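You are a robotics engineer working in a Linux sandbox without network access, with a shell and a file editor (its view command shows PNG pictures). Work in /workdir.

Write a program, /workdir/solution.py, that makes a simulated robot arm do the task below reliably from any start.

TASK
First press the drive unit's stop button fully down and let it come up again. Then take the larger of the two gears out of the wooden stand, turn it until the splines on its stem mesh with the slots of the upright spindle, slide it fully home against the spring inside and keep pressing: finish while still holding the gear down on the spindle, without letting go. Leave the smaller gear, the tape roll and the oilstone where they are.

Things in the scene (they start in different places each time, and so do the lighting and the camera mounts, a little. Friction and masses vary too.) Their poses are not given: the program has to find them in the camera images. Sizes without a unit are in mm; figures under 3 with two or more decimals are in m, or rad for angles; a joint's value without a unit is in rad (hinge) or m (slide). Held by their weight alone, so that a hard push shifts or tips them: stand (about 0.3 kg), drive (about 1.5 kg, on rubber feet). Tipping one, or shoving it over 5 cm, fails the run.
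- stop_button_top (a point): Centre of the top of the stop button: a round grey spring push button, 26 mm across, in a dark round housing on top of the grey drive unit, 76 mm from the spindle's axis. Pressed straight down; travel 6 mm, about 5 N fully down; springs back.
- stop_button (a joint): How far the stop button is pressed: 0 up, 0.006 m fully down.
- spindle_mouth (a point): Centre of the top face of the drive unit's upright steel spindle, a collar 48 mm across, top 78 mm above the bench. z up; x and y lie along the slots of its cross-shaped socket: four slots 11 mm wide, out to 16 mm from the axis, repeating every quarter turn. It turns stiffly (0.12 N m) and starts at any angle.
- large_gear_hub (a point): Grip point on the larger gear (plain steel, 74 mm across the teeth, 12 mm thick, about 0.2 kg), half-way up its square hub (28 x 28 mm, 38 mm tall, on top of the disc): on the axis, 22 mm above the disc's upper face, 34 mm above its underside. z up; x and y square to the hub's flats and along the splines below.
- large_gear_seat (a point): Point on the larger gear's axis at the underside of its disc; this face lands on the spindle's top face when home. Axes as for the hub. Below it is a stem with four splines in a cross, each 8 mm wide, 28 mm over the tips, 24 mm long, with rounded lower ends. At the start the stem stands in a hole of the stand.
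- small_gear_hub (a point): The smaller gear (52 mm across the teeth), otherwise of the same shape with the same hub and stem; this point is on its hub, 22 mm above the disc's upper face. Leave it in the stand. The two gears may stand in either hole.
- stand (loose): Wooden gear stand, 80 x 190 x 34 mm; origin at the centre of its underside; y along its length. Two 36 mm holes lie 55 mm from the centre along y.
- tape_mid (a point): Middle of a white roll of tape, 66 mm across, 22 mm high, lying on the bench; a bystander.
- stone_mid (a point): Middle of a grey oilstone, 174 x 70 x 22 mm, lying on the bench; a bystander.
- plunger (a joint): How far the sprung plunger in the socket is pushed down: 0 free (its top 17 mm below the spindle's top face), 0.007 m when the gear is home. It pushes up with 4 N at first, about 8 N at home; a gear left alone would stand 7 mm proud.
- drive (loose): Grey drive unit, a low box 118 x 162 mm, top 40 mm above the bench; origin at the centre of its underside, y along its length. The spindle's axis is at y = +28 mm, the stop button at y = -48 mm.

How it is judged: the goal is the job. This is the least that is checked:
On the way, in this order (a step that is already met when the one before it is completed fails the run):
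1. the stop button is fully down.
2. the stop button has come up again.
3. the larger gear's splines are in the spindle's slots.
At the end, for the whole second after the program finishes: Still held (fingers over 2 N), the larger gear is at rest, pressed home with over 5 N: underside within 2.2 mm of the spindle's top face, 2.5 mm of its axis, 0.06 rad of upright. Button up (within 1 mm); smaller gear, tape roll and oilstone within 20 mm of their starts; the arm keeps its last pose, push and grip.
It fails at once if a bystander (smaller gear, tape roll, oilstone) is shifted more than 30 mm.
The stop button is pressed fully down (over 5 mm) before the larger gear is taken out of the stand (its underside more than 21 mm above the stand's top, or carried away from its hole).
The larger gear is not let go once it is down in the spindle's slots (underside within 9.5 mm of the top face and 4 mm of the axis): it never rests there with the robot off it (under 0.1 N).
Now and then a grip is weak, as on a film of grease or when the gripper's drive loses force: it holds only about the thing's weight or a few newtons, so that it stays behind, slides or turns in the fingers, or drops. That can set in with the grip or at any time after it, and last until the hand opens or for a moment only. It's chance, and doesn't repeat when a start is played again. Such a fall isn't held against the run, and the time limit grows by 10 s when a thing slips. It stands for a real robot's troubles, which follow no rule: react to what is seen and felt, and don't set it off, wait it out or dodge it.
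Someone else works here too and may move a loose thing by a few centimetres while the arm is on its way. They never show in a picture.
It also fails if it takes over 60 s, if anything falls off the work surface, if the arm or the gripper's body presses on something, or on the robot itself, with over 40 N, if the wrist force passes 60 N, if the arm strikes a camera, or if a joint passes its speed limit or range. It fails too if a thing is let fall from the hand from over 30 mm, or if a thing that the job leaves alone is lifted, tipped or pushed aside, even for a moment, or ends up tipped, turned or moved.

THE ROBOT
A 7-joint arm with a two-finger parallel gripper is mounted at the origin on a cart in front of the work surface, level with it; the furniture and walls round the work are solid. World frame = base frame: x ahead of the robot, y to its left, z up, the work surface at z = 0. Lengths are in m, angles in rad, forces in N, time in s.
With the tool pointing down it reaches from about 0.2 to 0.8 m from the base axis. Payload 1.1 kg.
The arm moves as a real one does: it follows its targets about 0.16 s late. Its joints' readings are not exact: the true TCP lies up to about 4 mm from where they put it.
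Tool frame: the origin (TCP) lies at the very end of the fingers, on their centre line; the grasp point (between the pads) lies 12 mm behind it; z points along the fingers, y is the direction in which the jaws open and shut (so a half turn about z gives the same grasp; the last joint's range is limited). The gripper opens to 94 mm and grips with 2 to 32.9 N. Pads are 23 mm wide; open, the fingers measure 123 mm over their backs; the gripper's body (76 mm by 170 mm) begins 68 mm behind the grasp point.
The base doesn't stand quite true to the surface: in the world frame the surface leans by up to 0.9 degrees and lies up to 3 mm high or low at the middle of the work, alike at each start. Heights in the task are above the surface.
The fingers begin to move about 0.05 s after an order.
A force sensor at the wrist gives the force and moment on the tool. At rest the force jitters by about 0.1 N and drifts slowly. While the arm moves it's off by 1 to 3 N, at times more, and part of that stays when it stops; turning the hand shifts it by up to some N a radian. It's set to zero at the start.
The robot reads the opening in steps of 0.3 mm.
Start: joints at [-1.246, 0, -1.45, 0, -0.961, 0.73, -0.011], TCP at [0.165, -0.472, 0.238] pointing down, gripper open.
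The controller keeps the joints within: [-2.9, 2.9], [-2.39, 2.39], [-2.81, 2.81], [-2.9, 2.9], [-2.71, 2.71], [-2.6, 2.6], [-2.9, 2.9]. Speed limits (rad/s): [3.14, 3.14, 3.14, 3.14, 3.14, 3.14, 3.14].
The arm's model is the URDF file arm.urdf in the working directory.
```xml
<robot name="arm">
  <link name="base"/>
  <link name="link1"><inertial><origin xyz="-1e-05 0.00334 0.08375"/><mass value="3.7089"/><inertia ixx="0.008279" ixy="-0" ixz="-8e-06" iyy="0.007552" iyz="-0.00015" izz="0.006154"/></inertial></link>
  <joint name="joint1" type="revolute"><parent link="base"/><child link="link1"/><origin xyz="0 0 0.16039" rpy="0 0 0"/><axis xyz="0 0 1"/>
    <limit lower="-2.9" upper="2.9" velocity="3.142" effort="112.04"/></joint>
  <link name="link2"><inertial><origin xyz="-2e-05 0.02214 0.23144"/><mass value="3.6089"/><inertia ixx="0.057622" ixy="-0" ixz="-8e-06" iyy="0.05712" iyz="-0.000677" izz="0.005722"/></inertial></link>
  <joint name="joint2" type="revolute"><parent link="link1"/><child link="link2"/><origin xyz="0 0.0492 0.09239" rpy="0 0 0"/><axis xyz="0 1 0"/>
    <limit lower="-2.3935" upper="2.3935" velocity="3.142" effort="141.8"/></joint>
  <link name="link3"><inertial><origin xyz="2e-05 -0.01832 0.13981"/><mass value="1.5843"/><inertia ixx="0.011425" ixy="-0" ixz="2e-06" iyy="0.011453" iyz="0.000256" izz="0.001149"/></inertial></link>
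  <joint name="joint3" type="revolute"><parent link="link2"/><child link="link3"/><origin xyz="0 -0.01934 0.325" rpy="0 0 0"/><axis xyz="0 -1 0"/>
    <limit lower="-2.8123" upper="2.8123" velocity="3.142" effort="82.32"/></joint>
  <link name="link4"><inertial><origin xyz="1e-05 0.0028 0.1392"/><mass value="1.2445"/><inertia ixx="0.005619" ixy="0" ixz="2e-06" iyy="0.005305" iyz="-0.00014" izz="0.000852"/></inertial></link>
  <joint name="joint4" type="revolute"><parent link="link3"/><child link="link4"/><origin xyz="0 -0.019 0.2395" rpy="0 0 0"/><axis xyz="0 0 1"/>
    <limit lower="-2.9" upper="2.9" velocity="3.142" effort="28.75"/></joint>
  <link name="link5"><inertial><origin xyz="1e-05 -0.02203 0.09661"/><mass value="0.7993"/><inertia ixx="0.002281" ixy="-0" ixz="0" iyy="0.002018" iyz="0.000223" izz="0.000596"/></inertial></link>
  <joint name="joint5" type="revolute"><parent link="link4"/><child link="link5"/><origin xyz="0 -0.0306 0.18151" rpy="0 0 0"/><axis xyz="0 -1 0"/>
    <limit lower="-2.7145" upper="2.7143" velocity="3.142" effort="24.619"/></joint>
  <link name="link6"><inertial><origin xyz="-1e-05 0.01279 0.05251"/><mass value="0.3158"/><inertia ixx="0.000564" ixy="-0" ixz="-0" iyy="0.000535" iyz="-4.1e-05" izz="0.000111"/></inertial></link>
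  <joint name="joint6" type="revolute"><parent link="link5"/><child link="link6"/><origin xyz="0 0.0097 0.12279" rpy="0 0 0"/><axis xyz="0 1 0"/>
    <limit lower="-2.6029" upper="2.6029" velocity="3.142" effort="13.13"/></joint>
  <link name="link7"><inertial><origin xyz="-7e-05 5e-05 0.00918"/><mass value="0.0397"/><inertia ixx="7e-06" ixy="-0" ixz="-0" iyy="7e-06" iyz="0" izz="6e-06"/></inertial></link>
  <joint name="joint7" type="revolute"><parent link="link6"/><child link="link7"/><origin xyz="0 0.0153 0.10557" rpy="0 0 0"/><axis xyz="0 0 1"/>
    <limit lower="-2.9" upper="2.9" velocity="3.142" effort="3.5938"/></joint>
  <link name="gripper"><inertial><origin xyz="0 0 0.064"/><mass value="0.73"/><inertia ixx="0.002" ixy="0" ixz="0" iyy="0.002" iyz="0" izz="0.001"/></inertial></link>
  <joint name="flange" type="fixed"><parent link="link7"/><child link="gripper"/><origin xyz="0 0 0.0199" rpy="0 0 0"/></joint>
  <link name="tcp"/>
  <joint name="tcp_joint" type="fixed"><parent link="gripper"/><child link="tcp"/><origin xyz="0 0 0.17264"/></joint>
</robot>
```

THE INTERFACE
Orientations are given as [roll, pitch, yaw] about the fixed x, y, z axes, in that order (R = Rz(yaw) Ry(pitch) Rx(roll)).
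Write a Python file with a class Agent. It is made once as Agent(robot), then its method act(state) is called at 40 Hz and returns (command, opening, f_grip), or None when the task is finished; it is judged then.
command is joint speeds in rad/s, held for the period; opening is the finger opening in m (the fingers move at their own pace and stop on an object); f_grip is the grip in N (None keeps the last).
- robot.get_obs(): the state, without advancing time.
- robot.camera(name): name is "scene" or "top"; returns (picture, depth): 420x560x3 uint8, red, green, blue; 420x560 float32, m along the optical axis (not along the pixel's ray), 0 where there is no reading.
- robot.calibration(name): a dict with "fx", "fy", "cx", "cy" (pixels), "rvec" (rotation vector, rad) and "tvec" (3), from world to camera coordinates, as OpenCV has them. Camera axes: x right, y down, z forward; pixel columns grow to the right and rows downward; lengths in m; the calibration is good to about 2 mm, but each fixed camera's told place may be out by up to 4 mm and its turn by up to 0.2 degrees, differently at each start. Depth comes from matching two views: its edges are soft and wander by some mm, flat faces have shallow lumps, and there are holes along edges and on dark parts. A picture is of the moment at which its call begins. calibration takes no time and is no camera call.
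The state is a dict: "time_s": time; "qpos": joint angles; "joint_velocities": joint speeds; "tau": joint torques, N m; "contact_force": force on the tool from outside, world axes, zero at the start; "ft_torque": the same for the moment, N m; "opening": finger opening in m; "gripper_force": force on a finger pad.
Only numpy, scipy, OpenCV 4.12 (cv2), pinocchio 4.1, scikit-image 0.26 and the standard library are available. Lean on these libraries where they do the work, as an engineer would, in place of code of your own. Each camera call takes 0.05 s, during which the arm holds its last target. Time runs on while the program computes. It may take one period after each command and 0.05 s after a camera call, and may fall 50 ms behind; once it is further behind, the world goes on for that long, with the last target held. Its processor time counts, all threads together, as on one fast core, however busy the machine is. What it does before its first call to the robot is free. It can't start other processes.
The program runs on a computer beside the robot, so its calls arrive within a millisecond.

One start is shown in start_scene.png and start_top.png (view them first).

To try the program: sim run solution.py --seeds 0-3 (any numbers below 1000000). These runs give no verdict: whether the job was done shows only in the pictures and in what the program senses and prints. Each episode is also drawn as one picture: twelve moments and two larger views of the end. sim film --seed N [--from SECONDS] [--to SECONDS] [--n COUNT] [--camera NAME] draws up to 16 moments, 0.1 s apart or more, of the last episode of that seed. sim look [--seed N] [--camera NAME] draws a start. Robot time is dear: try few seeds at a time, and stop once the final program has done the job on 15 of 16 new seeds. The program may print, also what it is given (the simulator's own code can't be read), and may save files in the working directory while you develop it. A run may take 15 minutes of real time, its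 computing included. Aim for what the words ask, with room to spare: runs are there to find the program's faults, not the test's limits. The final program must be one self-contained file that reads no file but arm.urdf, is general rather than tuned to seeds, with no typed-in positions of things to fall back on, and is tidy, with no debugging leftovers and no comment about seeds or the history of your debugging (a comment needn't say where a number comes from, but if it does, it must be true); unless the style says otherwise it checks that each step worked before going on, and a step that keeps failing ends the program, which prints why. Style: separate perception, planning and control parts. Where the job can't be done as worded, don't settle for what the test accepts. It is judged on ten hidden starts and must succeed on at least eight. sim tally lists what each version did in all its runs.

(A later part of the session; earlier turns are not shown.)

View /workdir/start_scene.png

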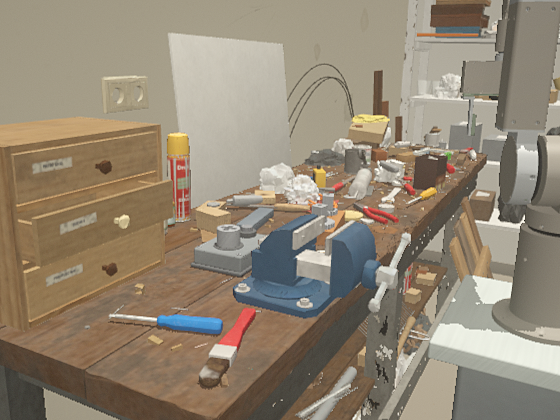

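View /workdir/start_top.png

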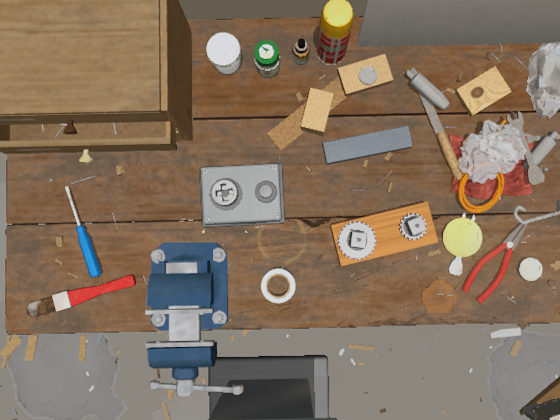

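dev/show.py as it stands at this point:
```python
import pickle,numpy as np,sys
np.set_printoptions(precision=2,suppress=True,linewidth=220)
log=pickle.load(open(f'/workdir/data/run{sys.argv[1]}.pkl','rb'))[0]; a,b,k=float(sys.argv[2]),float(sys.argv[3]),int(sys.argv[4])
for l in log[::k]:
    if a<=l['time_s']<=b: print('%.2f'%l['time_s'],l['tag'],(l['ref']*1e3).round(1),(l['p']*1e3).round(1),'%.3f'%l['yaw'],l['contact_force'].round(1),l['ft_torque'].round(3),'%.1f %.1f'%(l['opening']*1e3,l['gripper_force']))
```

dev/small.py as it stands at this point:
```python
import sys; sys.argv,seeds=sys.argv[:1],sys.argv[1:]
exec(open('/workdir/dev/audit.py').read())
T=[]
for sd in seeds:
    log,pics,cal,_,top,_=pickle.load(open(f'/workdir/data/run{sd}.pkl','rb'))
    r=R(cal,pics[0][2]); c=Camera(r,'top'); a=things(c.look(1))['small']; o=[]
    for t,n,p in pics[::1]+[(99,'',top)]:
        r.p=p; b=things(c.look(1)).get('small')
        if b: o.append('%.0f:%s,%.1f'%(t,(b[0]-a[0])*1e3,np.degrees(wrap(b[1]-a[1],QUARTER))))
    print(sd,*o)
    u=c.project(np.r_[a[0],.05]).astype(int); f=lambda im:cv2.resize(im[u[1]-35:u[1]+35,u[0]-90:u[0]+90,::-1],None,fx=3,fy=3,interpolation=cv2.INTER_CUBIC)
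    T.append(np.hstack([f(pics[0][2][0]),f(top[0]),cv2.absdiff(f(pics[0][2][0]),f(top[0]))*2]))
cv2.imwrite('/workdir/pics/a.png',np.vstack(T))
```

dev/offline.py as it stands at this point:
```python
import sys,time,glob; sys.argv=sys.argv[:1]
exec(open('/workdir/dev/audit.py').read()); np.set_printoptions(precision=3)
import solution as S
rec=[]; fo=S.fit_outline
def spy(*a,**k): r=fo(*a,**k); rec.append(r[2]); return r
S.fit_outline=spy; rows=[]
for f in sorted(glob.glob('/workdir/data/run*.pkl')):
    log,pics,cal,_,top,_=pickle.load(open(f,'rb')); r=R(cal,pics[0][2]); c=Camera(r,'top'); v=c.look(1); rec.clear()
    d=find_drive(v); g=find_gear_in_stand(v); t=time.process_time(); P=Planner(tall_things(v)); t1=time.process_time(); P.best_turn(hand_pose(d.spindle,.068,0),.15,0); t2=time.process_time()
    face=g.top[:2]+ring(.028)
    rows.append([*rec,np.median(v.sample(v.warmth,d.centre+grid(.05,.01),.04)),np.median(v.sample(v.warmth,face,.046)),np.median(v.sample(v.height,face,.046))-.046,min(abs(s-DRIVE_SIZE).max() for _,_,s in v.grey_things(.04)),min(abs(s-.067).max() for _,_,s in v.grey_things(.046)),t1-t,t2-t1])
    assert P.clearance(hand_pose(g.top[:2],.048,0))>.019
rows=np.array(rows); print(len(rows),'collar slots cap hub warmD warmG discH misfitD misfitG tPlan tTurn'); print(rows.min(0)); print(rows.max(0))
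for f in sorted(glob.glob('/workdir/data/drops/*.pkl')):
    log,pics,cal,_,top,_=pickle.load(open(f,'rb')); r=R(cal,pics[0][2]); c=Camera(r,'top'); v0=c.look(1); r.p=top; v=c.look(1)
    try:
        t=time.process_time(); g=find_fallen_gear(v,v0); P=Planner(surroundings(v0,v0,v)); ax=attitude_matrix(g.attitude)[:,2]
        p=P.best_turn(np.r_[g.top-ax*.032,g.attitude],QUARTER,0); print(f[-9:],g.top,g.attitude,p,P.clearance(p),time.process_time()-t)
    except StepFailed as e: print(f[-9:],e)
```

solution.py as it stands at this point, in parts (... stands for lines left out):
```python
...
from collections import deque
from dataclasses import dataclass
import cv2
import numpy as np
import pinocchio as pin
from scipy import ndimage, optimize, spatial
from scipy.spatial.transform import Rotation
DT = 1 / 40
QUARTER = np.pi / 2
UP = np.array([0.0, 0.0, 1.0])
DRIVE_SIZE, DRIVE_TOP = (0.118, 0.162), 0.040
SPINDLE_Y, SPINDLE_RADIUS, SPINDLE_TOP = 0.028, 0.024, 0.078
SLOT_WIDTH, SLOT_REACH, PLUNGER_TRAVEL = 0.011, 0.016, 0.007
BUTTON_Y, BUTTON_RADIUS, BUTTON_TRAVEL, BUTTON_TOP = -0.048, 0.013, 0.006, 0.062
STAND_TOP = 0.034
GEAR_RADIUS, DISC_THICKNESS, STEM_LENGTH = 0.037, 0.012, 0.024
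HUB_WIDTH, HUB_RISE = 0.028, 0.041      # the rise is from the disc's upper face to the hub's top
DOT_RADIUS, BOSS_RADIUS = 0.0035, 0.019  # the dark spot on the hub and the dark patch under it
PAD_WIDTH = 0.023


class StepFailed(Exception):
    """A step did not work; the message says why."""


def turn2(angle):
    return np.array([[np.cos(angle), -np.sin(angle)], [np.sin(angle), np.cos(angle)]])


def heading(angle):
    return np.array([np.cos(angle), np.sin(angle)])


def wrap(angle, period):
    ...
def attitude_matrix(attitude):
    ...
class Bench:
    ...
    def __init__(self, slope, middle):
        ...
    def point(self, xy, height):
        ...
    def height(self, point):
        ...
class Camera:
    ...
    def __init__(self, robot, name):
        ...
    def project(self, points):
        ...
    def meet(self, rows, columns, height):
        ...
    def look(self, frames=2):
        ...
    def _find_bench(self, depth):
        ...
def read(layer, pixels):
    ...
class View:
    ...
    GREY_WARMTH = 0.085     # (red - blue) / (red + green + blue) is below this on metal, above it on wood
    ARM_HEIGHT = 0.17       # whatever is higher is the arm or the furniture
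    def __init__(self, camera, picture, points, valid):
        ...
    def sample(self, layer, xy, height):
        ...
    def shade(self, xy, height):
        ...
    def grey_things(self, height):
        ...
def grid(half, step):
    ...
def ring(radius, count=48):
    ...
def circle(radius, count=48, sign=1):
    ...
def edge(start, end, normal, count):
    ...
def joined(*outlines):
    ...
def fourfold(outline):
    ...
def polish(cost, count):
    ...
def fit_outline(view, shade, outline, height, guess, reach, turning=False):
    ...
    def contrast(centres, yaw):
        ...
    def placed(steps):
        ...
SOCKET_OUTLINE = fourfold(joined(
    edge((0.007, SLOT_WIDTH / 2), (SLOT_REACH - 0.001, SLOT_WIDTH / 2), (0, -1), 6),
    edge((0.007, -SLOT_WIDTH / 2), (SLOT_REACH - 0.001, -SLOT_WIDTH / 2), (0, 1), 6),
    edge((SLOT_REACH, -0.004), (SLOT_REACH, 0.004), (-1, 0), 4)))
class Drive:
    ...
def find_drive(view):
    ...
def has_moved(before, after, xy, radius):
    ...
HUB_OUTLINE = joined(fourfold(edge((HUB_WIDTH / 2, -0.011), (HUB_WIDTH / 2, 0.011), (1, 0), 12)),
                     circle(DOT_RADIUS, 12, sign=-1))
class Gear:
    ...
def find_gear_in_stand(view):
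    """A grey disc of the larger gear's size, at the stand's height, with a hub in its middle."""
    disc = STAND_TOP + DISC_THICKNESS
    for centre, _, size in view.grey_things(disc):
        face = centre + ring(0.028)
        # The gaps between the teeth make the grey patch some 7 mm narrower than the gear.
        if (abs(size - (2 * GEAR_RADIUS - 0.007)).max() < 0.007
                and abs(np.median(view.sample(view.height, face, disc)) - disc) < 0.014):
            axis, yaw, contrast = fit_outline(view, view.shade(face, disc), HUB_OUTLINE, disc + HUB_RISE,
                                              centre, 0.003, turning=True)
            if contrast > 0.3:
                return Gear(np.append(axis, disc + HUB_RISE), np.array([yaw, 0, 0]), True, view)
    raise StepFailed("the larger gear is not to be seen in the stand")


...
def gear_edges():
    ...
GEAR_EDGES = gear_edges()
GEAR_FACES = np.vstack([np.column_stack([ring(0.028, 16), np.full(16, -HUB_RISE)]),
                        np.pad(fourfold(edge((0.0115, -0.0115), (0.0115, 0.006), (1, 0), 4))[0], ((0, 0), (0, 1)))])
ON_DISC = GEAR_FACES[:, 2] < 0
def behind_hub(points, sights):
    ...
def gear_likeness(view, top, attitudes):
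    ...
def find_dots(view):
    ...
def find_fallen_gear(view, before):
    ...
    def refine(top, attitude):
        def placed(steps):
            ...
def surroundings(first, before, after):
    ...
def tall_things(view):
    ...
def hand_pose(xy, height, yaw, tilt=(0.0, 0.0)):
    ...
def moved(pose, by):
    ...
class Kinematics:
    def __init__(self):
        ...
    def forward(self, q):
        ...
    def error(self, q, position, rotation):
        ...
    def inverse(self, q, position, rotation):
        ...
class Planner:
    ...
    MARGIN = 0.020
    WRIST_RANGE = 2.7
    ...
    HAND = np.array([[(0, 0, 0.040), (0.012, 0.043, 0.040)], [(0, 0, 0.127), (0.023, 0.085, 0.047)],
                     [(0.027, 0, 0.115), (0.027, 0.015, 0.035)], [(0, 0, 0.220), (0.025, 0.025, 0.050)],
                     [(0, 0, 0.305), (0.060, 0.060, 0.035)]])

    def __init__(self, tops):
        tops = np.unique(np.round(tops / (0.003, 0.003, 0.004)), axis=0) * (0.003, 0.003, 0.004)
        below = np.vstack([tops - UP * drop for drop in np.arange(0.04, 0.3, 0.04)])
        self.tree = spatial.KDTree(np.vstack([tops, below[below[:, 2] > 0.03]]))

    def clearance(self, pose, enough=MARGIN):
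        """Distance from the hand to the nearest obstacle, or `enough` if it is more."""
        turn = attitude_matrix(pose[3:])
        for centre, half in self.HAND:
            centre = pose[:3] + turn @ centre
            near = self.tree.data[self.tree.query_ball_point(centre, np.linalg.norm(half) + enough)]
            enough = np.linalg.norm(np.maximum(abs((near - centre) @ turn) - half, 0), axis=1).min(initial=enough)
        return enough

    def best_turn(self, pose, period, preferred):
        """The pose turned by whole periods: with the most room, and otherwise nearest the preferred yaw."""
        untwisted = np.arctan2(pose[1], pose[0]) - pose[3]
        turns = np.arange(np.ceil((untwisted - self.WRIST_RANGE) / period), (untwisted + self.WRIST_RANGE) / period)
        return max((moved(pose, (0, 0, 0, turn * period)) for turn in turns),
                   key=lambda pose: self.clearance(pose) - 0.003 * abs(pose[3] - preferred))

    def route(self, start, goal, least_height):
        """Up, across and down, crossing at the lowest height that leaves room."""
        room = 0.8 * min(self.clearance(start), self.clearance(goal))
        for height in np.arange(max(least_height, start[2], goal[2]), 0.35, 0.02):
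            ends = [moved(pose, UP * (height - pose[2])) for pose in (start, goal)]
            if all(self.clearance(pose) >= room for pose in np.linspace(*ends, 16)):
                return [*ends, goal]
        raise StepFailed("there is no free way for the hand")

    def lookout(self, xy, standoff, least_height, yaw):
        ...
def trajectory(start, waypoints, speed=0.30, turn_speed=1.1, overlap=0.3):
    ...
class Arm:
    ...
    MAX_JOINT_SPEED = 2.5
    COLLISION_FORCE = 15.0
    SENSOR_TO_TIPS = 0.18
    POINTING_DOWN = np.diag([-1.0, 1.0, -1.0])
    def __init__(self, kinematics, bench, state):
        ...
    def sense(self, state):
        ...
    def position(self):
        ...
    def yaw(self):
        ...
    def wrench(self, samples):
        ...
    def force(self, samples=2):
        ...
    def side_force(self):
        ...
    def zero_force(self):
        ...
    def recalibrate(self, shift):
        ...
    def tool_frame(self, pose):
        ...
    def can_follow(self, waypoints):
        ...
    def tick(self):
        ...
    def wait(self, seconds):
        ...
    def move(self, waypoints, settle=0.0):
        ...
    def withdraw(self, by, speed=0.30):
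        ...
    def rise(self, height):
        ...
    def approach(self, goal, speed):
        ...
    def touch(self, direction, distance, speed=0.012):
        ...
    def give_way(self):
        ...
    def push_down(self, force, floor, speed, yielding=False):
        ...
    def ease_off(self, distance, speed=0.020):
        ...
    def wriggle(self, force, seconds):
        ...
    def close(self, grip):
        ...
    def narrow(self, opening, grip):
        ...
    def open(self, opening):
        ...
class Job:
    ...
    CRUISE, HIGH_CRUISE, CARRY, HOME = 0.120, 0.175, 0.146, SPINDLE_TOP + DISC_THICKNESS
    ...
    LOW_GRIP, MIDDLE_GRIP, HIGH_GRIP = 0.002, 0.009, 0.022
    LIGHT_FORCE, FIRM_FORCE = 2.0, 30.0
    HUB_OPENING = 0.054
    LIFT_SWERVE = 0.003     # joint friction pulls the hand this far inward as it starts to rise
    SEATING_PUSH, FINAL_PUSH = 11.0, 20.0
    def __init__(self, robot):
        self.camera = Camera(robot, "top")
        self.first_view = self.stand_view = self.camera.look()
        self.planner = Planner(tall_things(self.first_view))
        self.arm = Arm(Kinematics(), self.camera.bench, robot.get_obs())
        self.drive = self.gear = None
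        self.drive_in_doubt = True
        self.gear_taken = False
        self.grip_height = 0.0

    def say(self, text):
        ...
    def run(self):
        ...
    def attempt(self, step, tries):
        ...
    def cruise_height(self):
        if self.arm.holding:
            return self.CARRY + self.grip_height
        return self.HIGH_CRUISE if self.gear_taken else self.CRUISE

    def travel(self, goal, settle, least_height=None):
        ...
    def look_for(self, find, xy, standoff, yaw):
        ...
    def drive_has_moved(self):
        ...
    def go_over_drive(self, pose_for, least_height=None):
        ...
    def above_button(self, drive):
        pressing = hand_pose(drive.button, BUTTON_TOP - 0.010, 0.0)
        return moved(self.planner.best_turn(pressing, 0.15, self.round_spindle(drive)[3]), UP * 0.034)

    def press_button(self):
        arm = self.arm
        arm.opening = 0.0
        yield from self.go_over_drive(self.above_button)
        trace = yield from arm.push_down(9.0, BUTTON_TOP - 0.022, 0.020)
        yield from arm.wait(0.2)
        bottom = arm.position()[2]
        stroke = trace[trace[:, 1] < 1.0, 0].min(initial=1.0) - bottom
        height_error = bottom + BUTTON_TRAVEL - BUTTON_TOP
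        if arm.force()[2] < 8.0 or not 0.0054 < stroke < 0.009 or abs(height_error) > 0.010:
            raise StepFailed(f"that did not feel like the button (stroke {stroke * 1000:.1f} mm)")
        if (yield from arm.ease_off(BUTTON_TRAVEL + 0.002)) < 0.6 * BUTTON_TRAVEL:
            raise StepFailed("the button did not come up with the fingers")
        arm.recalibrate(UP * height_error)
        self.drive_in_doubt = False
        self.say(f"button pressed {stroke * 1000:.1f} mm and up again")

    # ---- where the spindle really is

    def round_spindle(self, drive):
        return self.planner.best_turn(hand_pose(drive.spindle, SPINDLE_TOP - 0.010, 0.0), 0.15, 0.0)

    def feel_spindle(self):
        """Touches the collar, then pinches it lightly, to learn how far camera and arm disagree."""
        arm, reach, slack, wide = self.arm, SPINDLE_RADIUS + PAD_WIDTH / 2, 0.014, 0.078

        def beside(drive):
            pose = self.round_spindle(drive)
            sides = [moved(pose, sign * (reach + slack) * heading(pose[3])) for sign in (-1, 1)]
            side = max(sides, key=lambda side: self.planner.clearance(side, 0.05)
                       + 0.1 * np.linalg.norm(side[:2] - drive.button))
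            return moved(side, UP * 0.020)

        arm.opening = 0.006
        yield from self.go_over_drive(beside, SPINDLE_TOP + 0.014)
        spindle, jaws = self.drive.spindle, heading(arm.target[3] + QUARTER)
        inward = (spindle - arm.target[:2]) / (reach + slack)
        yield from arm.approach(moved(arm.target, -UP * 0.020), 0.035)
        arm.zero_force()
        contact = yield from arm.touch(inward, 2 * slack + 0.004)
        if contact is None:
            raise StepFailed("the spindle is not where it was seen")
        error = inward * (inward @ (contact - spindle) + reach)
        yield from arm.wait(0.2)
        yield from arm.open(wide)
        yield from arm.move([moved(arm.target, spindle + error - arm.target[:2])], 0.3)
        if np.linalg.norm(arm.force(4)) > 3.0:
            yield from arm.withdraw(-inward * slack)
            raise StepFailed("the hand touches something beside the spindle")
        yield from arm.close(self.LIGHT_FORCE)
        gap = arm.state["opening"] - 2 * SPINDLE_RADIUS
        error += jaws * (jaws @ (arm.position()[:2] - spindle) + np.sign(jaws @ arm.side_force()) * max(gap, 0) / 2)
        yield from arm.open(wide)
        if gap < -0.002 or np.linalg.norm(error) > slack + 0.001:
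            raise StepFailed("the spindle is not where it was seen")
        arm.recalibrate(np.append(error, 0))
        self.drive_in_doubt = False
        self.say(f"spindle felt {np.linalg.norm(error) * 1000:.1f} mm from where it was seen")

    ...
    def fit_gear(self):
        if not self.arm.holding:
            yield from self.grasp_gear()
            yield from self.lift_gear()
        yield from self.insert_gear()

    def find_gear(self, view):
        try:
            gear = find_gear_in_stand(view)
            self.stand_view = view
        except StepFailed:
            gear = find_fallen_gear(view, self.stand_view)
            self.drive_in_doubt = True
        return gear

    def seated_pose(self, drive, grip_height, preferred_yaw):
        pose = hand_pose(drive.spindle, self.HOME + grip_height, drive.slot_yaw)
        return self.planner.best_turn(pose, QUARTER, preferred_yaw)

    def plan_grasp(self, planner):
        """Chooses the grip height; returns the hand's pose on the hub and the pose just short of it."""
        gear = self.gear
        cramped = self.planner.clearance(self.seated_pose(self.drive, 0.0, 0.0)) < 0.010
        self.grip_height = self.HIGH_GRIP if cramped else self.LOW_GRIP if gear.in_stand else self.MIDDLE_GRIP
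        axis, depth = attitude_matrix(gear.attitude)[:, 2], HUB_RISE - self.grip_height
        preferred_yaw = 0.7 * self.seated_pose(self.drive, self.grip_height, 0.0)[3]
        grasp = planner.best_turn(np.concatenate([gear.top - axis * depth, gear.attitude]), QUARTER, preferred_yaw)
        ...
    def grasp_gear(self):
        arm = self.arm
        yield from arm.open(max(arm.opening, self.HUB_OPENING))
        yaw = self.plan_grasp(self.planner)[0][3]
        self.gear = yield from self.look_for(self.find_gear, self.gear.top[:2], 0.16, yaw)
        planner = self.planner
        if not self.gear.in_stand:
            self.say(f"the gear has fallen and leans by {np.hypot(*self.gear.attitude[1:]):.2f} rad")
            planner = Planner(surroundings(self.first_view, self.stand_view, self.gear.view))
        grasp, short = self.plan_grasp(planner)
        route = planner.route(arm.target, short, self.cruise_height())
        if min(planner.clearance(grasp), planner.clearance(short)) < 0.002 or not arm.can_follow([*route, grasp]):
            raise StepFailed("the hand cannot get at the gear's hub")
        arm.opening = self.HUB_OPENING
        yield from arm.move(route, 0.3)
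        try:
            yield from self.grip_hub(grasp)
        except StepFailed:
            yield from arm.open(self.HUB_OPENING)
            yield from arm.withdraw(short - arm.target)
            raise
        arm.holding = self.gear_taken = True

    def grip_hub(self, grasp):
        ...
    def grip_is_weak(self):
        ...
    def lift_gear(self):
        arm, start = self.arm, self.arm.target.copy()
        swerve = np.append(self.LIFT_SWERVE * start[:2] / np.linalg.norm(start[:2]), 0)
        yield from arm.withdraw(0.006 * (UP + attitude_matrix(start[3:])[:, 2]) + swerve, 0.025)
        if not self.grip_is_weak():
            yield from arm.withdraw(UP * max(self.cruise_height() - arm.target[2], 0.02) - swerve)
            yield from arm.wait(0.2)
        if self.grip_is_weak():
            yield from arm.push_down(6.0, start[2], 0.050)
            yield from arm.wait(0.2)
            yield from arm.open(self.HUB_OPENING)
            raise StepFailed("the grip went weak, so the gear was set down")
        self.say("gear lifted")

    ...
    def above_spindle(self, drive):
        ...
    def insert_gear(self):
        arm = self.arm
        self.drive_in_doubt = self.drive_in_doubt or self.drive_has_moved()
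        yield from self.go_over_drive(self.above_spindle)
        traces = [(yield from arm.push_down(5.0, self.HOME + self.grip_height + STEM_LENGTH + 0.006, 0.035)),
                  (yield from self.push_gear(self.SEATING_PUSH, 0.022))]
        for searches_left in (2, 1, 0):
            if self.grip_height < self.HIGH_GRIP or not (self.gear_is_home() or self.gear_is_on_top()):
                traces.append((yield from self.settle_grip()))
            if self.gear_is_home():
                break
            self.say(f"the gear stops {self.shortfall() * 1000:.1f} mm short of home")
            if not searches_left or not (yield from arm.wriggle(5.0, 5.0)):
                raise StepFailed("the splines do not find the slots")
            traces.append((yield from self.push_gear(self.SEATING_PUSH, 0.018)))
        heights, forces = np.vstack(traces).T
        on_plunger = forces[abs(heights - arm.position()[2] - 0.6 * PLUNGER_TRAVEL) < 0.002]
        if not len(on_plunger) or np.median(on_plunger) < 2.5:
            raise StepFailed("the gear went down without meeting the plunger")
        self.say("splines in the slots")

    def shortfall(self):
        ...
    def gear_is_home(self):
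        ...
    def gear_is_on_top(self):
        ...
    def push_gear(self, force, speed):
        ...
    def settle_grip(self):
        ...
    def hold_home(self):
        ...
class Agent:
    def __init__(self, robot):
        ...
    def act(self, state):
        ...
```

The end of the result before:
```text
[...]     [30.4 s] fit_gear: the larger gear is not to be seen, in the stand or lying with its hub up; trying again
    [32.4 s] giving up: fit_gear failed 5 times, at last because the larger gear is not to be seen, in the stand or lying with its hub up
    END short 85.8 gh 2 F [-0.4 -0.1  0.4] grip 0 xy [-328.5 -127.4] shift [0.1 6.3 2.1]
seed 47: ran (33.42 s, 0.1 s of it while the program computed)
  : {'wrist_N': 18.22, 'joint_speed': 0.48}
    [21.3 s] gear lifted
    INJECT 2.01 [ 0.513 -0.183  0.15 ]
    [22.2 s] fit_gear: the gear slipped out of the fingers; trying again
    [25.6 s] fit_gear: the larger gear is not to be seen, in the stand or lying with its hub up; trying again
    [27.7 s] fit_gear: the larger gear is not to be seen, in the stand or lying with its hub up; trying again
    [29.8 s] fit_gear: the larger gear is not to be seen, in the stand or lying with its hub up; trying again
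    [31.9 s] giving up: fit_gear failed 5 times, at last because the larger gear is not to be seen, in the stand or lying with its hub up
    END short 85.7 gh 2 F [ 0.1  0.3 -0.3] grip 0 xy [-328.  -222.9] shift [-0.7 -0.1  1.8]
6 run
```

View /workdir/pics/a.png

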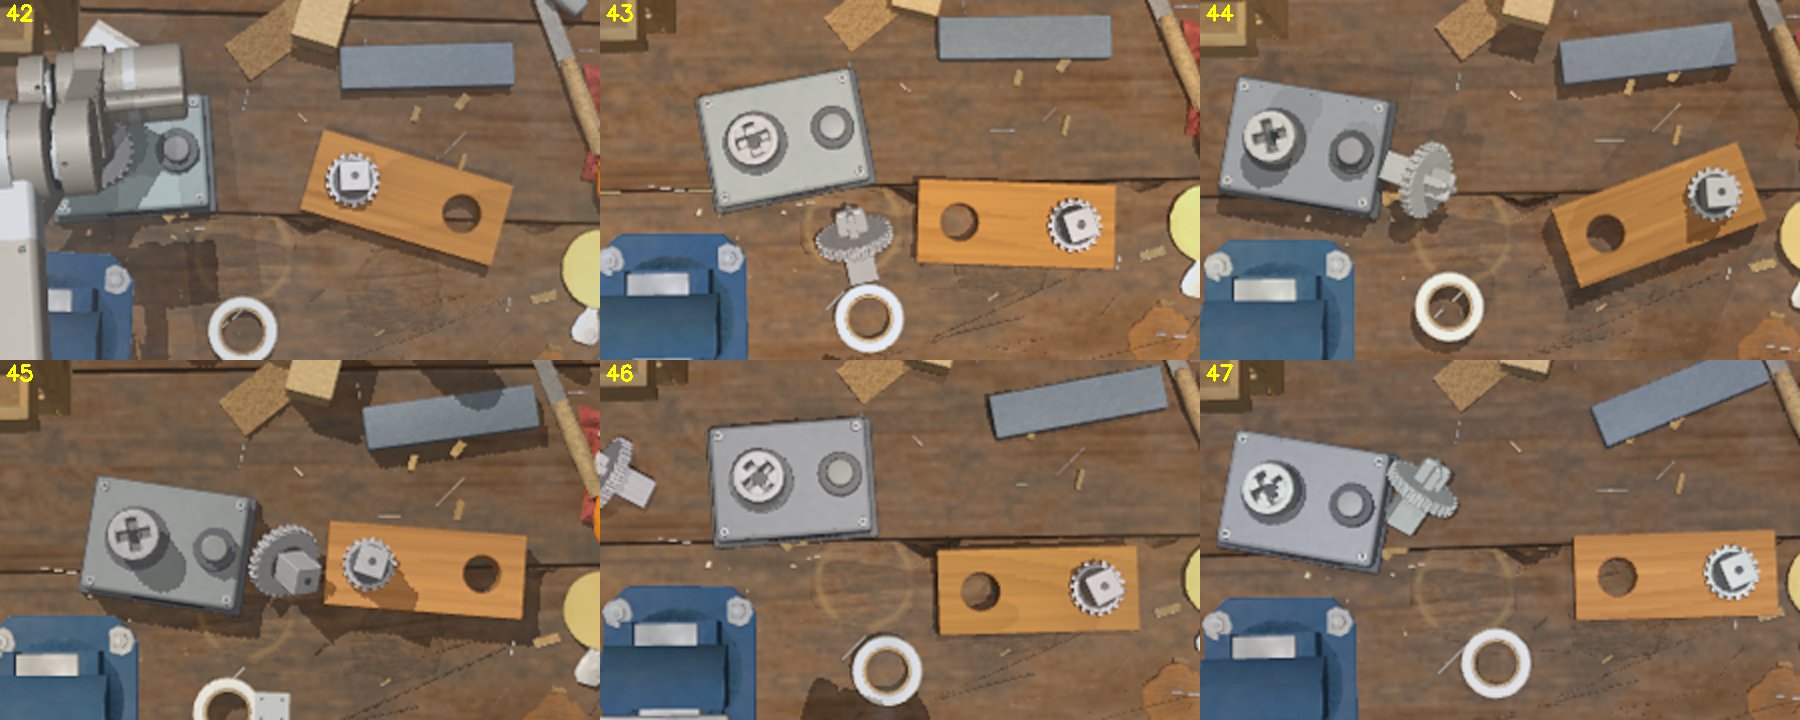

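```bash
cd /workdir; for s in 42 43 44 45 46 47; do cp data/run$s.pkl data/drops/; done; cat > dev/t45.py <<'E'
import sys,glob; sys.argv=sys.argv[:1]
exec(open('/workdir/dev/audit.py').read()); np.set_printoptions(precision=3)
def rep(v):
    for c,_,s in v.grey_things(.046):
        if abs(s-.067).max()<.009:
            f=c+ring(.028); a,y,k=fit_outline(v,v.shade(f,.046),HUB_OUTLINE,.087,c,.003,True); h=v.sample(v.height,f,.046)
            return np.r_[abs(s-.067).max(),k,np.linalg.norm(a-c),np.ptp(h),v.sample(v.height,c+ring(.004),.087).mean()-np.median(h)]
log,pics,cal,*_=pickle.load(open('/workdir/data/run45.pkl','rb')); r=R(cal,pics[0][2]); c=Camera(r,'top'); c.look(1)
for t,n,p in pics:
    if t>22: r.p=p; print(t,rep(c.look(1)))
o=[]
for f in glob.glob('/workdir/data/run*.pkl'):
    log,pics,cal,*_=pickle.load(open(f,'rb')); r=R(cal,pics[0][2]); o.append(rep(Camera(r,'top').look(1)))
print(np.min(o,0),np.max(o,0))
E
python dev/t45.py
```

```text
24.425 [0.002 0.404 0.006 0.045 0.015]
24.425 [0.002 0.407 0.007 0.049 0.006]
30.15 None
30.15 None
31.5417 None
31.5417 None
32.45 None
32.45 None
[0.    0.535 0.    0.01  0.03 ] [0.002 0.769 0.002 0.033 0.041]
```

```bash
cd /workdir; python - <<'E'
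exec(open('dev/ed.py').read())
between("        face = centre + ring(0.028)\n","    raise StepFailed(\"the larger gear is not to be seen in the stand",'''        if abs(size - (2 * GEAR_RADIUS - 0.007)).max() > 0.007:     # the teeth barely count as grey
            continue
        face, top = centre + ring(0.028), disc + HUB_RISE
        face_height = np.median(view.sample(view.height, face, disc))
        hub_height = view.sample(view.height, centre + ring(0.004), top).mean()
        axis, yaw, contrast = fit_outline(view, view.shade(face, disc), HUB_OUTLINE, top, centre, 0.003, turning=True)
        upright = hub_height - face_height > 0.020 and np.linalg.norm(axis - centre) < 0.004
        if upright and abs(face_height - disc) < 0.014 and contrast > 0.35:
            return Gear(np.append(axis, top), np.array([yaw, 0, 0]), True, view)
''')
save()
E
cat > dev/inject.py <<'E'

# ---- dev: fault injection
_B=Agent
class Agent(_B):
    def __init__(s,robot):
        super().__init__(robot); s.t0=None; s.over=False; j=s.job; print('MODE',MODE)
        if MODE[0]=='offset':   # wrong spindle estimate at insertion
            f=j.above_spindle; j.above_spindle=lambda d: moved(f(d),MODE[1])
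        if MODE[0]=='stand':    # stale gear position, once
            f=j.find_gear; n=[0]
            def g(v):
                r=f(v); n[0]+=1
                if n[0]==1: r.top[:2]+=turn2(j.plan_grasp(j.planner)[0][3])@MODE[1]
                return r
            j.find_gear=g
    def act(s,st):
        c=super().act(st)
        if s.t0 is None and s.job.arm.holding: s.t0=st['time_s']
        if c is None or s.t0 is None: return c
        dt=st['time_s']-s.t0
        if MODE[0]=='weak' and dt>MODE[1] and not s.over:
            if c[1]>.03: s.over=True
            else: return c[0],c[1],2.0
        if MODE[0]=='loose' and 0<dt-MODE[1]<MODE[2]: return c[0],.0290,c[2]
        return c
E
cat > dev/inj.sh <<'E'
#!/bin/bash
cd /workdir; (cat solution.py; echo "MODE=$2"; cat dev/inject.py dev/wrap_tail.py) > dev/run_$1.py
sim run dev/run_$1.py --seeds $1 > dev/log_$1; n=$(grep -o 'LOG .*' dev/log_$1 | cut -c5-); [ -n "$n" ] && mv data/$n.pkl data/run$1.pkl
grep -v -e LOG -e printed: -e "button pressed" -e felt -e drawn -e "^1 run" dev/log_$1 | sed 's/peaks (.*limit)//'
E
chmod +x dev/inj.sh
dev/inj.sh 48 "('offset',(.005,-.004,0,0))"; dev/inj.sh 49 "('offset',(0,.002,0,.3))"; dev/inj.sh 50 "('weak',0.9)"; dev/inj.sh 51 "('weak',2.2)"; dev/inj.sh 52 "('loose',1.3,.3)"; dev/inj.sh 53 "('loose',1.45,.07)"; dev/inj.sh 54 "('stand',(.017,.003))"; dev/inj.sh 55 "('stand',(0,.022))"
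```

```text
seed 48: ran (34.95 s, 0.07 s of it while the program computed)
  : {'wrist_N': 18.04, 'joint_speed': 0.48}; upsets: ['drive was moved 16 mm at 2.5 s']
    MODE ('offset', (0.005, -0.004, 0, 0))
    [21.4 s] gear lifted
    [25.6 s] the gear stops 24.1 mm short of home
    [32.5 s] splines in the slots
    [33.5 s] gear home, held down with 20 N
    END short 0.5 gh 0 F [-3.1 -0.2 19.6] grip 39 xy [-1.3  0.2] shift [0.6 5.1 2.3]
seed 49: ran (43.93 s, 0.06 s of it while the program computed)
  : {'wrist_N': 22.4, 'joint_speed': 0.78}; upsets: ['drive was moved 26 mm at 3.4 s']
    MODE ('offset', (0, 0.002, 0, 0.3))
    [ 6.8 s] press_button: that did not feel like the button (stroke 0.2 mm); trying again
    [27.3 s] fit_gear: the grip is weak (8 N); trying again
    [34.6 s] gear lifted
    [38.8 s] the gear stops 15.3 mm short of home
    [41.6 s] splines in the slots
    [42.5 s] gear home, held down with 23 N
    END short 0.3 gh 0 F [-5.9 -5.8 23.1] grip 34 xy [1.9 3.1] shift [1.1 3.9 1.9]
seed 50: ran (39.82 s, 0.14 s of it while the program computed)
  : {'wrist_N': 19.55, 'joint_speed': 0.56}
    MODE ('weak', 0.9)
    [24.4 s] fit_gear: the grip went weak, so the gear was set down; trying again
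    [32.3 s] gear lifted
    [37.5 s] splines in the slots
    [38.4 s] gear home, held down with 19 N
    END short 0.6 gh 0 F [-4.7 -0.9 19.4] grip 37 xy [2.1 0. ] shift [8.1 5.8 2. ]
seed 51: ran (30.68 s, 0.13 s of it while the program computed)
  : {'wrist_N': 18.65, 'joint_speed': 0.62}
    MODE ('weak', 2.2)
    [21.9 s] gear lifted
    [27.1 s] splines in the slots
    [27.1 s] the grip is weak: gripping anew, with the fingertips pressing on the disc all the while
    [29.3 s] gear home, held down with 19 N
    END short 0.4 gh 0 F [-2.2 -0.3 18.7] grip 37 xy [2.8 1. ] shift [5.  0.7 1.7]
seed 52: ran (37.41 s, 0.11 s of it while the program computed)
  : {'wrist_N': 19.51, 'joint_speed': 0.56}
    MODE ('loose', 1.3, 0.3)
    [21.7 s] fit_gear: the gear slipped out of the fingers; trying again
    [29.6 s] gear lifted
    [35.0 s] splines in the slots
    [36.0 s] gear home, held down with 20 N
    END short 0.5 gh 0 F [-4.7  0.1 19.6] grip 35 xy [1.9 0.6] shift [2.  6.2 2. ]
seed 53: ran (39.13 s, 0.05 s of it while the program computed)
  : {'wrist_N': 38.24, 'joint_speed': 0.56}
    MODE ('loose', 1.45, 0.07)
    [23.8 s] fit_gear: the grip went weak, so the gear was set down; trying again
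    [31.7 s] gear lifted
    [36.8 s] splines in the slots
    [37.7 s] gear home, held down with 22 N
    END short 0.3 gh 0 F [-5.3 -0.1 22. ] grip 35 xy [1.4 0.1] shift [2.7 5.6 1.8]
seed 54: stopped at 60.00 s: out of time (60.0 s, 0.12 s of it while the program computed)
  : {'wrist_N': 17.64, 'joint_speed': 0.47}; upsets: ['drive was moved 30 mm at 3.5 s']
    MODE ('stand', (0.017, 0.003))
    [ 9.1 s] the drive has been moved
    [25.0 s] gear lifted
    [29.0 s] the gear stops 24.2 mm short of home
    [34.0 s] fit_gear: the splines do not find the slots; trying again
    [39.8 s] the gear stops 23.9 mm short of home
    [44.8 s] fit_gear: the splines do not find the slots; trying again
    [50.7 s] the gear stops 23.6 mm short of home
    [55.7 s] fit_gear: the splines do not find the slots; trying again
seed 55: ran (47.44 s, 0.14 s of it while the program computed)
  : {'wrist_N': 21.44, 'joint_speed': 0.66}; upsets: ['drive was moved 21 mm at 3.5 s']
    MODE ('stand', (0, 0.022))
    [ 4.8 s] the drive has been moved
    [18.1 s] feel_spindle: the hand touches something beside the spindle; trying again
    [32.2 s] fit_gear: the fingers came down on something; trying again
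    [39.5 s] gear lifted
    [45.2 s] splines in the slots
    [46.0 s] gear home, held down with 22 N
    END short 0.4 gh 0 F [-6.9 -0.7 22.1] grip 37 xy [0.3 0.6] shift [6.  3.2 2.2]
```

```bash
cd /workdir; python dev/show.py 55 13.8 19 6; python dev/show.py 55 22 27.5 10; python dev/audit.py 48 49 50 51 52 53 55 | cut -c1-130; cat > dev/t55.py <<'E'
import sys,glob; sys.argv=sys.argv[:1]
exec(open('/workdir/dev/audit.py').read()); np.set_printoptions(precision=3)
log,pics,cal,*_=pickle.load(open('/workdir/data/run55.pkl','rb')); r=R(cal,pics[0][2]); c=Camera(r,'top'); v=c.look(1); P=Planner(tall_things(v))
for t,n,p in pics:
    r.p=p
    try: d=find_drive(c.look(1)); q=P.best_turn(hand_pose(d.spindle,.068,0),.15,0); print(t,d.spindle,q[3],P.clearance(q))
    except StepFailed: pass
E
python dev/t55.py
```

```text
13.94 approach [550.2 151.1  71.5] [550.9 150.6  78.5] -0.000 [-0.9  2.3  0.3] [-0.    0.    0.07] 6.0 0.0
14.09 approach [550.2 151.1  68. ] [550.9 150.5  73.1] -0.000 [-0.6  2.2  0.3] [-0.01  0.    0.07] 6.0 0.0
14.24 approach [550.2 151.1  68. ] [550.6 150.5  69.1] -0.001 [-0.6  1.6  0.3] [-0.   -0.    0.06] 6.0 0.0
14.39 touch [551.4 151.1  68. ] [550.8 150.5  68.8] -0.000 [-0.4  2.4  0.5] [-0.01 -0.    0.06] 6.0 0.0
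14.54 touch [553.2 151.1  68. ] [550.3 150.9  67.5] -0.001 [-0.5  1.9 -0.1] [-0.01 -0.01  0.06] 6.0 0.0
14.69 touch [555.  151.1  68. ] [550.2 150.9  65.2] -0.000 [-0.9  2.2 -0.2] [-0.01  0.01  0.07] 6.0 0.0
14.84 touch [556.8 151.1  68. ] [554.  151.9  67. ] 0.001 [-0.5  2.2  0.2] [-0.01 -0.01  0.06] 6.0 0.0
14.99 touch [558.6 151.1  68. ] [556.4 152.5  68.2] 0.002 [-0.3  2.1  0.3] [-0.01  0.    0.06] 6.0 0.0
15.14 touch [560.4 151.1  68. ] [558.3 153.   68.5] 0.003 [-0.7  2.2  0.2] [-0.01  0.    0.07] 6.0 0.0
15.29 touch [562.2 151.1  68. ] [560.  153.4  68.6] 0.004 [-0.5  2.3 -0.2] [-0.01  0.01  0.07] 6.0 0.0
15.44 touch [564.  151.1  68. ] [561.7 153.9  68.7] 0.005 [-0.7  2.8 -0. ] [0.01 0.01 0.08] 6.0 0.0
15.59 touch [565.8 151.1  68. ] [563.9 152.6  68.8] 0.002 [-0.9  2.7  0.3] [-0.01 -0.    0.07] 6.0 0.0
15.74 touch [567.6 151.1  68. ] [565.9 151.7  68.8] 0.001 [-1.   2.7  0.4] [-0.01  0.    0.08] 6.0 0.0
15.89 touch [569.4 151.1  68. ] [567.8 151.3  68.8] 0.000 [-1.1  2.4 -0.1] [-0.02  0.    0.08] 6.0 0.0
16.04 touch [571.2 151.1  68. ] [569.7 151.2  68.8] -0.000 [-0.8  2.1  0.2] [-0.01  0.    0.08] 6.0 0.0
16.19 wait [568.9 151.1  68. ] [571.  151.2  68.8] 0.000 [-3.1  2.8  1.4] [0.08 0.42 0.08] 6.0 1.2
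16.34 wait [568.9 151.1  68. ] [571.  151.2  68.7] 0.000 [-4.5  2.5  2.6] [0.08 0.64 0.1 ] 6.0 1.8
16.49 open [568.9 151.1  68. ] [571.4 151.2  68.2] 0.000 [-0.4  1.7  0.2] [-0.05  0.02  0.07] 14.3 0.1
16.64 open [568.9 151.1  68. ] [570.6 151.   67.7] 0.000 [-0.7  2.6  0. ] [-0.02  0.01  0.08] 43.2 0.0
16.79 open [568.9 151.1  68. ] [570.2 150.9  68.5] 0.000 [-0.7  2.5  0.1] [-0.01  0.01  0.07] 72.4 0.0
16.94 move [570.8 151.1  68. ] [570.  150.9  68.8] -0.000 [-0.8  2.6 -0.2] [-0.01  0.01  0.08] 77.8 0.0
17.09 move [585.9 151.1  68. ] [570.3 150.9  69. ] -0.000 [-1.7  2.3 -0.5] [-0.03  0.08  0.07] 78.1 0.0
17.24 move [603.  151.1  68. ] [583.2 152.4  70.9] 0.000 [-1.   1.5  0.2] [-0.01  0.02  0.07] 78.1 0.0
17.39 move [606.4 151.1  68. ] [599.4 152.4  70.1] -0.000 [-0.4  2.2  0.1] [-0.01 -0.03  0.07] 78.1 0.0
17.54 wait [606.4 151.1  68. ] [605.4 151.9  69.3] 0.000 [-3.6  2.3  0.8] [0.01 0.23 0.1 ] 78.1 0.0
17.69 wait [606.4 151.1  68. ] [605.1 151.6  68.9] 0.001 [-7.4  2.1  1.8] [0.   0.57 0.11] 78.1 0.0
17.84 withdraw [601.6 151.1  68. ] [605.1 151.6  68.9] 0.001 [-7.6  2.1  1.7] [-0.01  0.59  0.09] 78.1 0.0
17.99 withdraw [592.9 151.1  68. ] [604.7 151.4  68.4] 0.001 [0.  2.2 0.3] [ 0.01 -0.06  0.07] 78.1 0.0
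18.14 withdraw [592.4 151.1  68.8] [596.8 149.6  68. ] -0.002 [-0.9  2.4  0.1] [-0.02  0.03  0.07] 78.1 0.0
18.29 withdraw [592.4 151.1  82.2] [594.7 149.2  69.8] -0.003 [-1.1  5.2 -3.2] [0.91 0.1  0.16] 56.0 3.8
18.44 withdraw [592.4 151.1 105.5] [590.  148.6  75.1] -0.004 [  0.3   1.4 -15.6] [-0.09 -0.04  0.11] 47.1 9.9
18.59 withdraw [592.4 151.1 119.1] [589.2 149.8  96.5] -0.003 [-1.1  2.4 -1.1] [0.18 0.02 0.07] 25.3 0.5
18.74 move [592.4 151.1 120.3] [595.2 151.6 121.3] -0.002 [-0.5  2.5  1.7] [-0.   -0.01  0.07] 6.9 0.0
18.89 move [592.4 151.1 130.8] [593.9 151.2 123.2] -0.001 [-0.7  2.2  0.1] [-0.01  0.    0.06] 6.0 0.0
22.19 wait [557.1 108.2  88. ] [558.7 108.3  90.5] 0.600 [-1.7  2.5  0.7] [ 0.   -0.01  0.08] 6.0 0.0
22.49 approach [557.1 108.2  82.8] [558.3 108.3  88.9] 0.600 [-1.3  2.6  0.5] [-0.   -0.    0.08] 6.0 0.0
22.74 approach [557.1 108.2  74.1] [558.  108.2  80.9] 0.600 [-1.6  2.5  0.6] [-0.02 -0.    0.09] 6.0 0.0
22.99 approach [557.1 108.2  68. ] [558.  108.2  72.2] 0.600 [-1.7  2.7  0.2] [-0.01 -0.    0.09] 6.0 0.0
23.24 touch [557.9 108.8  68. ] [557.9 108.2  68.8] 0.600 [-1.8  2.4  0.2] [0.   0.01 0.09] 6.0 0.0
23.49 touch [560.3 110.4  68. ] [556.8 108.   66.2] 0.600 [-1.7  2.3  0.2] [-0.01 -0.01  0.08] 6.0 0.0
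23.74 touch [562.8 112.1  68. ] [561.2 108.8  67.3] 0.598 [-1.6  2.8  0. ] [-0.02 -0.01  0.09] 6.0 0.0
23.99 touch [565.3 113.8  68. ] [564.6 109.7  68.5] 0.595 [-1.6  2.5  0.2] [-0.02  0.    0.09] 6.0 0.0
24.24 touch [567.8 115.5  68. ] [566.8 113.6  68.7] 0.599 [-1.8  2.7  0.1] [-0.02  0.01  0.09] 6.0 0.0
24.49 touch [570.2 117.2  68. ] [569.1 115.9  68.8] 0.600 [-2.1  2.5  0.3] [-0.01  0.    0.09] 6.0 0.0
24.74 touch [572.7 118.9  68. ] [571.6 117.7  68.8] 0.600 [-1.8  2.9  0.3] [-0.01 -0.    0.09] 6.0 0.0
24.99 touch [575.2 120.6  68. ] [574.  119.4  68.8] 0.600 [-2.5  2.   0.2] [-0.01 -0.    0.09] 6.0 0.0
25.24 open [572.6 118.8  68. ] [574.5 119.8  68.7] 0.600 [-3.9  0.1  2.2] [-0.45  0.38  0.07] 6.0 1.6
25.49 open [572.6 118.8  68. ] [573.8 119.7  67.5] 0.600 [-1.7  2.5 -0. ] [-0.01  0.01  0.09] 38.1 0.0
25.74 move [572.6 118.9  68. ] [573.3 119.6  68.7] 0.601 [-1.8  2.5  0.5] [-0.01  0.    0.09] 76.9 0.0
25.99 move [589.4 130.3  68. ] [574.2 119.8  69.2] 0.601 [-2.8  3.  -0.1] [-0.02  0.07  0.11] 78.1 0.0
26.24 move [603.6 140.   68. ] [596.4 132.6  70.2] 0.598 [-1.7  1.7  0.6] [ 0.   -0.02  0.08] 78.1 0.0
26.49 wait [603.6 140.   68. ] [603.6 138.9  69.3] 0.600 [-1.8  2.6  0.4] [-0.01  0.    0.09] 78.1 0.0
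26.74 close [603.6 140.   68. ] [604.  139.8  69.2] 0.600 [-1.7  2.4  0.2] [-0.02  0.01  0.08] 65.3 0.0
26.99 open [603.6 140.   68. ] [604.3 139.8  69. ] 0.600 [-1.2 -1.3  0.5] [-0.82 -0.09  0.07] 48.3 1.9
27.24 open [603.6 140.   68. ] [604.1 140.   68.8] 0.600 [-1.7  2.8 -0.1] [-0.01  0.02  0.09] 75.4 0.0
27.49 withdraw [597.6 136.8  82.3] [597.5 136.7  69. ] 0.600 [-2.   2.6  0.2] [-0.02  0.01  0.1 ] 78.1 0.0
48 free dM 0.11@22.9 touch 4.8N entry side 4.9 z 14.8 {'small': (array([-0.,  0.]), -0.1), 'tape': (array([0., 0.]), 0.0), 'stone'
49 free dM 0.11@36.1 touch 5.1N entry side 6.9 z 14.1 {'small': (array([-0.1,  0.1]), -0.3), 'tape': (array([-0.,  0.]), 0.0), 'st
50 free dM 0.12@33.1 touch 4.3N entry side 1.0 z 4.7 {'small': (array([-0.1,  0.3]), -0.3), 'tape': (array([ 0., -1.]), 0.0), 'sto
51 free dM 0.12@1.5 touch 5.6N entry side 0.8 z 4.7 {'small': (array([0., 0.]), 0.0), 'tape': (array([0., 0.]), 0.0)}
52 free dM 0.12@29.9 touch 3.8N entry side 1.1 z 4.7 {'small': (array([0.1, 1. ]), -1.5), 'tape': (array([0., 0.]), 0.0), 'stone':
53 free dM 0.11@32.1 touch 4.5N entry side 1.7 z 4.3 {'small': (array([-0.,  0.]), 0.1), 'tape': (array([ 0., -0.]), 0.0), 'stone'
55 free dM 0.12@39.9 touch 4.4N entry side 6.9 z 7.7 {'small': (array([-1. ,  0.4]), -2.1), 'tape': (array([0., 0.]), 0.0)}
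0 [0.592 0.132] 0.75 0.010292281352154035
0 [0.592 0.132] 0.75 0.01030949480772676
2.8917 [0.592 0.132] 0.75 0.010275100258636224
2.8917 [0.592 0.132] 0.75 0.010300361355111051
6.9667 [0.6   0.151] 0.0 0.0
6.9667 [0.6   0.151] 0.0 0.0
20.3417 [0.598 0.136] 0.6 0.0032256395020830177
20.3417 [0.598 0.136] 0.6 0.0032377857475940496
29.5417 [0.598 0.136] 0.6 0.0032721874691727937
29.5417 [0.598 0.136] 0.6 0.0032998473962033157
33.8167 [0.598 0.136] 0.6 0.003266442517404783
33.8167 [0.598 0.136] 0.6 0.003276661007679642
39.5167 [0.598 0.136] 0.6 0.003291007389253833
```

```bash
cd /workdir; python - <<'E'
exec(open('dev/ed.py').read())
between("    def clearance(self","    def best_turn",'''    def clearance(self, pose, enough=MARGIN):
        """Distance from the hand to the nearest obstacle, up to `enough`; negative if they overlap."""
        turn = attitude_matrix(pose[3:])
        for centre, half in self.HAND:
            centre = pose[:3] + turn @ centre
            near = self.tree.data[self.tree.query_ball_point(centre, np.linalg.norm(half) + max(enough, 0))]
            beyond = abs((near - centre) @ turn) - half
            gaps = np.linalg.norm(np.maximum(beyond, 0), axis=1) + np.minimum(beyond.max(axis=1), 0)
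            enough = gaps.min(initial=enough)
        return enough

''')
rep("    def route(self",'''    def side_approach(self, xy, height, run_up):
        """A start pose `run_up` short of xy along its heading, leaning back if the hand needs the room."""
        def merit(option):
            start, yaw, lean = option
            room = min(self.clearance(start), self.clearance(moved(start, run_up * heading(yaw))))
            return room - 0.003 * abs(yaw) - 0.01 * lean

        options = [(hand_pose(xy - run_up * heading(yaw), height, yaw, lean * heading(yaw - QUARTER)), yaw, lean)
                   for yaw in (-0.3, 0.0, 0.3, 0.6) for lean in (0.0, 0.18, 0.36)]
        return max(options, key=merit)[0]

    def route(self''')
rep("room = 0.8 * min(self.clearance(start), self.clearance(goal))","room = min(self.clearance(start), self.clearance(goal)) - 0.004")
rep("self.planner.best_turn(pressing, 0.15, self.round_spindle(drive)[3])","self.planner.best_turn(pressing, 0.15, 0.0)")
between("    def round_spindle","        yield from arm.approach(moved(arm.target, -UP * 0.020)",'''    def feel_spindle(self):
        """Touches the collar, then pinches it lightly, to learn how far camera and arm disagree."""
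        arm, slack, wide = self.arm, 0.014, 0.078

        def beside(drive):
            run_up = SPINDLE_RADIUS + PAD_WIDTH / 2 + slack
            return moved(self.planner.side_approach(drive.spindle, SPINDLE_TOP - 0.010, run_up), UP * 0.020)

        yield from arm.rise(SPINDLE_TOP + 0.018)
        arm.opening = 0.006
        yield from self.go_over_drive(beside, SPINDLE_TOP + 0.018)
        spindle, inward, jaws = self.drive.spindle, heading(arm.target[3]), heading(arm.target[3] + QUARTER)
        reach = SPINDLE_RADIUS + PAD_WIDTH / 2 * np.cos(np.hypot(*arm.target[4:]))
''')
rep('''        yield from arm.rise(SPINDLE_TOP + 0.018)
        arm.opening = 0.006
''','''        yield from arm.rise(SPINDLE_TOP + 0.018)
        yield from arm.wait(0.2)
        arm.opening = 0.006
''')
# put the gear back
rep('''class StepFailed(Exception):
    """A step did not work; the message says why."""
''','''class StepFailed(Exception):
    """A step did not work; the message says why."""


class NoMesh(StepFailed):
    """The splines did not find the slots."""
''')
rep('raise StepFailed("the splines do not find the slots")','raise NoMesh("the splines do not find the slots")')
rep('''        yield from self.insert_gear()

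''','''        try:
            yield from self.insert_gear()
        except NoMesh:
            yield from self.look_into_miss()
            raise

    def look_into_miss(self):
        """If the drive is where it was, the gear must sit askew in the hand: it goes back to its stand."""
        arm, expected = self.arm, self.drive.spindle
        self.drive = yield from self.look_for(find_drive, self.drive.centre, 0.19, arm.target[3])
        self.drive_in_doubt = False
        if self.gear.in_stand and np.linalg.norm(self.drive.spindle - expected) < 0.003:
            yield from self.travel(moved(self.grasp, UP * (STEM_LENGTH + 0.012)), 0.3)
            arm.zero_force()
            yield from self.set_down()

    def set_down(self):
        """Lowers the gear to where it was taken from and lets go."""
        yield from self.arm.push_down(6.0, self.grasp[2] - 0.003, 0.030)
        yield from self.arm.wait(0.2)
        yield from self.arm.open(self.HUB_OPENING)

''')
rep('''            yield from arm.push_down(6.0, start[2], 0.050)
            yield from arm.wait(0.2)
            yield from arm.open(self.HUB_OPENING)
''','''            yield from self.set_down()
''')
rep("        arm.holding = self.gear_taken = True\n","        arm.holding, self.grasp = True, grasp\n")
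rep("        self.gear_taken = False\n        self.grip_height = 0.0\n","        self.grasp = None       # the hand's pose when it last took the gear\n        self.grip_height = 0.0\n")
rep("return self.HIGH_CRUISE if self.gear_taken else self.CRUISE","return self.CRUISE if self.grasp is None else self.HIGH_CRUISE")
rep("        arm, start = self.arm, self.arm.target.copy()\n","        arm, start = self.arm, self.grasp\n")
save()
E
cat > dev/tight.py <<'E'
import sys,glob; sys.argv=sys.argv[:1]
exec(open('/workdir/dev/audit.py').read()); np.set_printoptions(precision=3)
import solution as S
out=[]; cnt=[]
for f in sorted(glob.glob('/workdir/data/run*.pkl')):
    log,pics,cal,*_=pickle.load(open(f,'rb')); r=R(cal,pics[0][2]); c=Camera(r,'top'); v=c.look(1); d0=d=find_drive(v); P=Planner(tall_things(v)); k=[]
    for t,n,p in pics[2:]:
        r.p=p; w=c.look(1)
        try: d2=find_drive(w)
        except StepFailed: d2=None
        hidden=ndimage.maximum_filter(np.maximum(d.view.height,w.height),11)>.105; near=np.linalg.norm(d.view.points[...,:2]-d.centre,axis=-1)<.13
        ch=(abs(w.height-d.view.height)>.018)&(abs(w.warmth-d.view.warmth)>.05); n=ndimage.binary_opening(ch&near&~hidden).sum()
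        if n and t>4 and t<21: k.append((round(t),int(n)))
        if d2 and t<21: d=d2
    s=P.side_approach(d.spindle,.068,.0495); e=moved(s,.0495*heading(s[3])); b=P.best_turn(hand_pose(d.button,.052,0),.15,0)
    worst=lambda h:min(P.clearance(P.best_turn(hand_pose(d.spindle,h,y),QUARTER,0)) for y in np.arange(0,1.57,.2))
    if k or min(P.clearance(e),P.clearance(s))<.019 or s[4:].any(): print(f[-9:],d.spindle,'yaw',s[3],'lean %.2f'%np.hypot(*s[4:]),'clr %.0f %.0f btn %.0f@%.1f  seat low %.0f high %.0f'%(P.clearance(s)*1e3,P.clearance(e)*1e3,P.clearance(b)*1e3,b[3],worst(.09)*1e3,worst(.112)*1e3),k)
    out.append(d.spindle)
print(np.min(out,0),np.max(out,0))
E
python dev/tight.py
```

```text
run18.pkl [0.61  0.113] yaw 0.0 lean 0.36 clr 20 20 btn 20@0.1  seat low -0 high 10 [(5, 5), (9, 2657)]
/run2.pkl [0.596 0.053] yaw 0.0 lean 0.00 clr 20 20 btn 20@0.0  seat low 20 high 20 [(4, 228), (7, 1143)]
run23.pkl [0.615 0.118] yaw 0.0 lean 0.36 clr 20 20 btn 20@0.0  seat low -3 high 11 []
run28.pkl [0.599 0.137] yaw 0.0 lean 0.18 clr 20 20 btn 20@0.0  seat low 6 high 12 []
run31.pkl [0.601 0.055] yaw 0.0 lean 0.00 clr 20 20 btn 20@0.0  seat low 20 high 20 [(5, 47), (7, 757)]
run33.pkl [0.599 0.099] yaw 0.0 lean 0.18 clr 20 20 btn 20@0.0  seat low 12 high 20 [(5, 188), (7, 1189)]
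/run4.pkl [0.599 0.088] yaw 0.0 lean 0.00 clr 20 19 btn 20@0.0  seat low 13 high 18 []
run44.pkl [0.595 0.118] yaw 0.0 lean 0.18 clr 20 20 btn 20@0.0  seat low 13 high 15 []
run47.pkl [0.597 0.12 ] yaw 0.0 lean 0.18 clr 20 20 btn 20@0.0  seat low 10 high 16 []
run49.pkl [0.6  0.08] yaw 0.0 lean 0.00 clr 20 20 btn 20@0.0  seat low 20 high 20 [(9, 1369)]
run55.pkl [0.598 0.136] yaw 0.0 lean 0.36 clr 20 20 btn 20@0.0  seat low -6 high 9 [(5, 136), (7, 944), (20, 705)]
/run8.pkl [0.577 0.157] yaw 0.0 lean 0.00 clr 20 20 btn 20@0.0  seat low 13 high 18 [(9, 575), (11, 850)]
/run9.pkl [0.577 0.052] yaw 0.0 lean 0.00 clr 20 20 btn 20@0.0  seat low 20 high 20 [(5, 183), (7, 1269)]
[0.555 0.025] [0.615 0.157]
```

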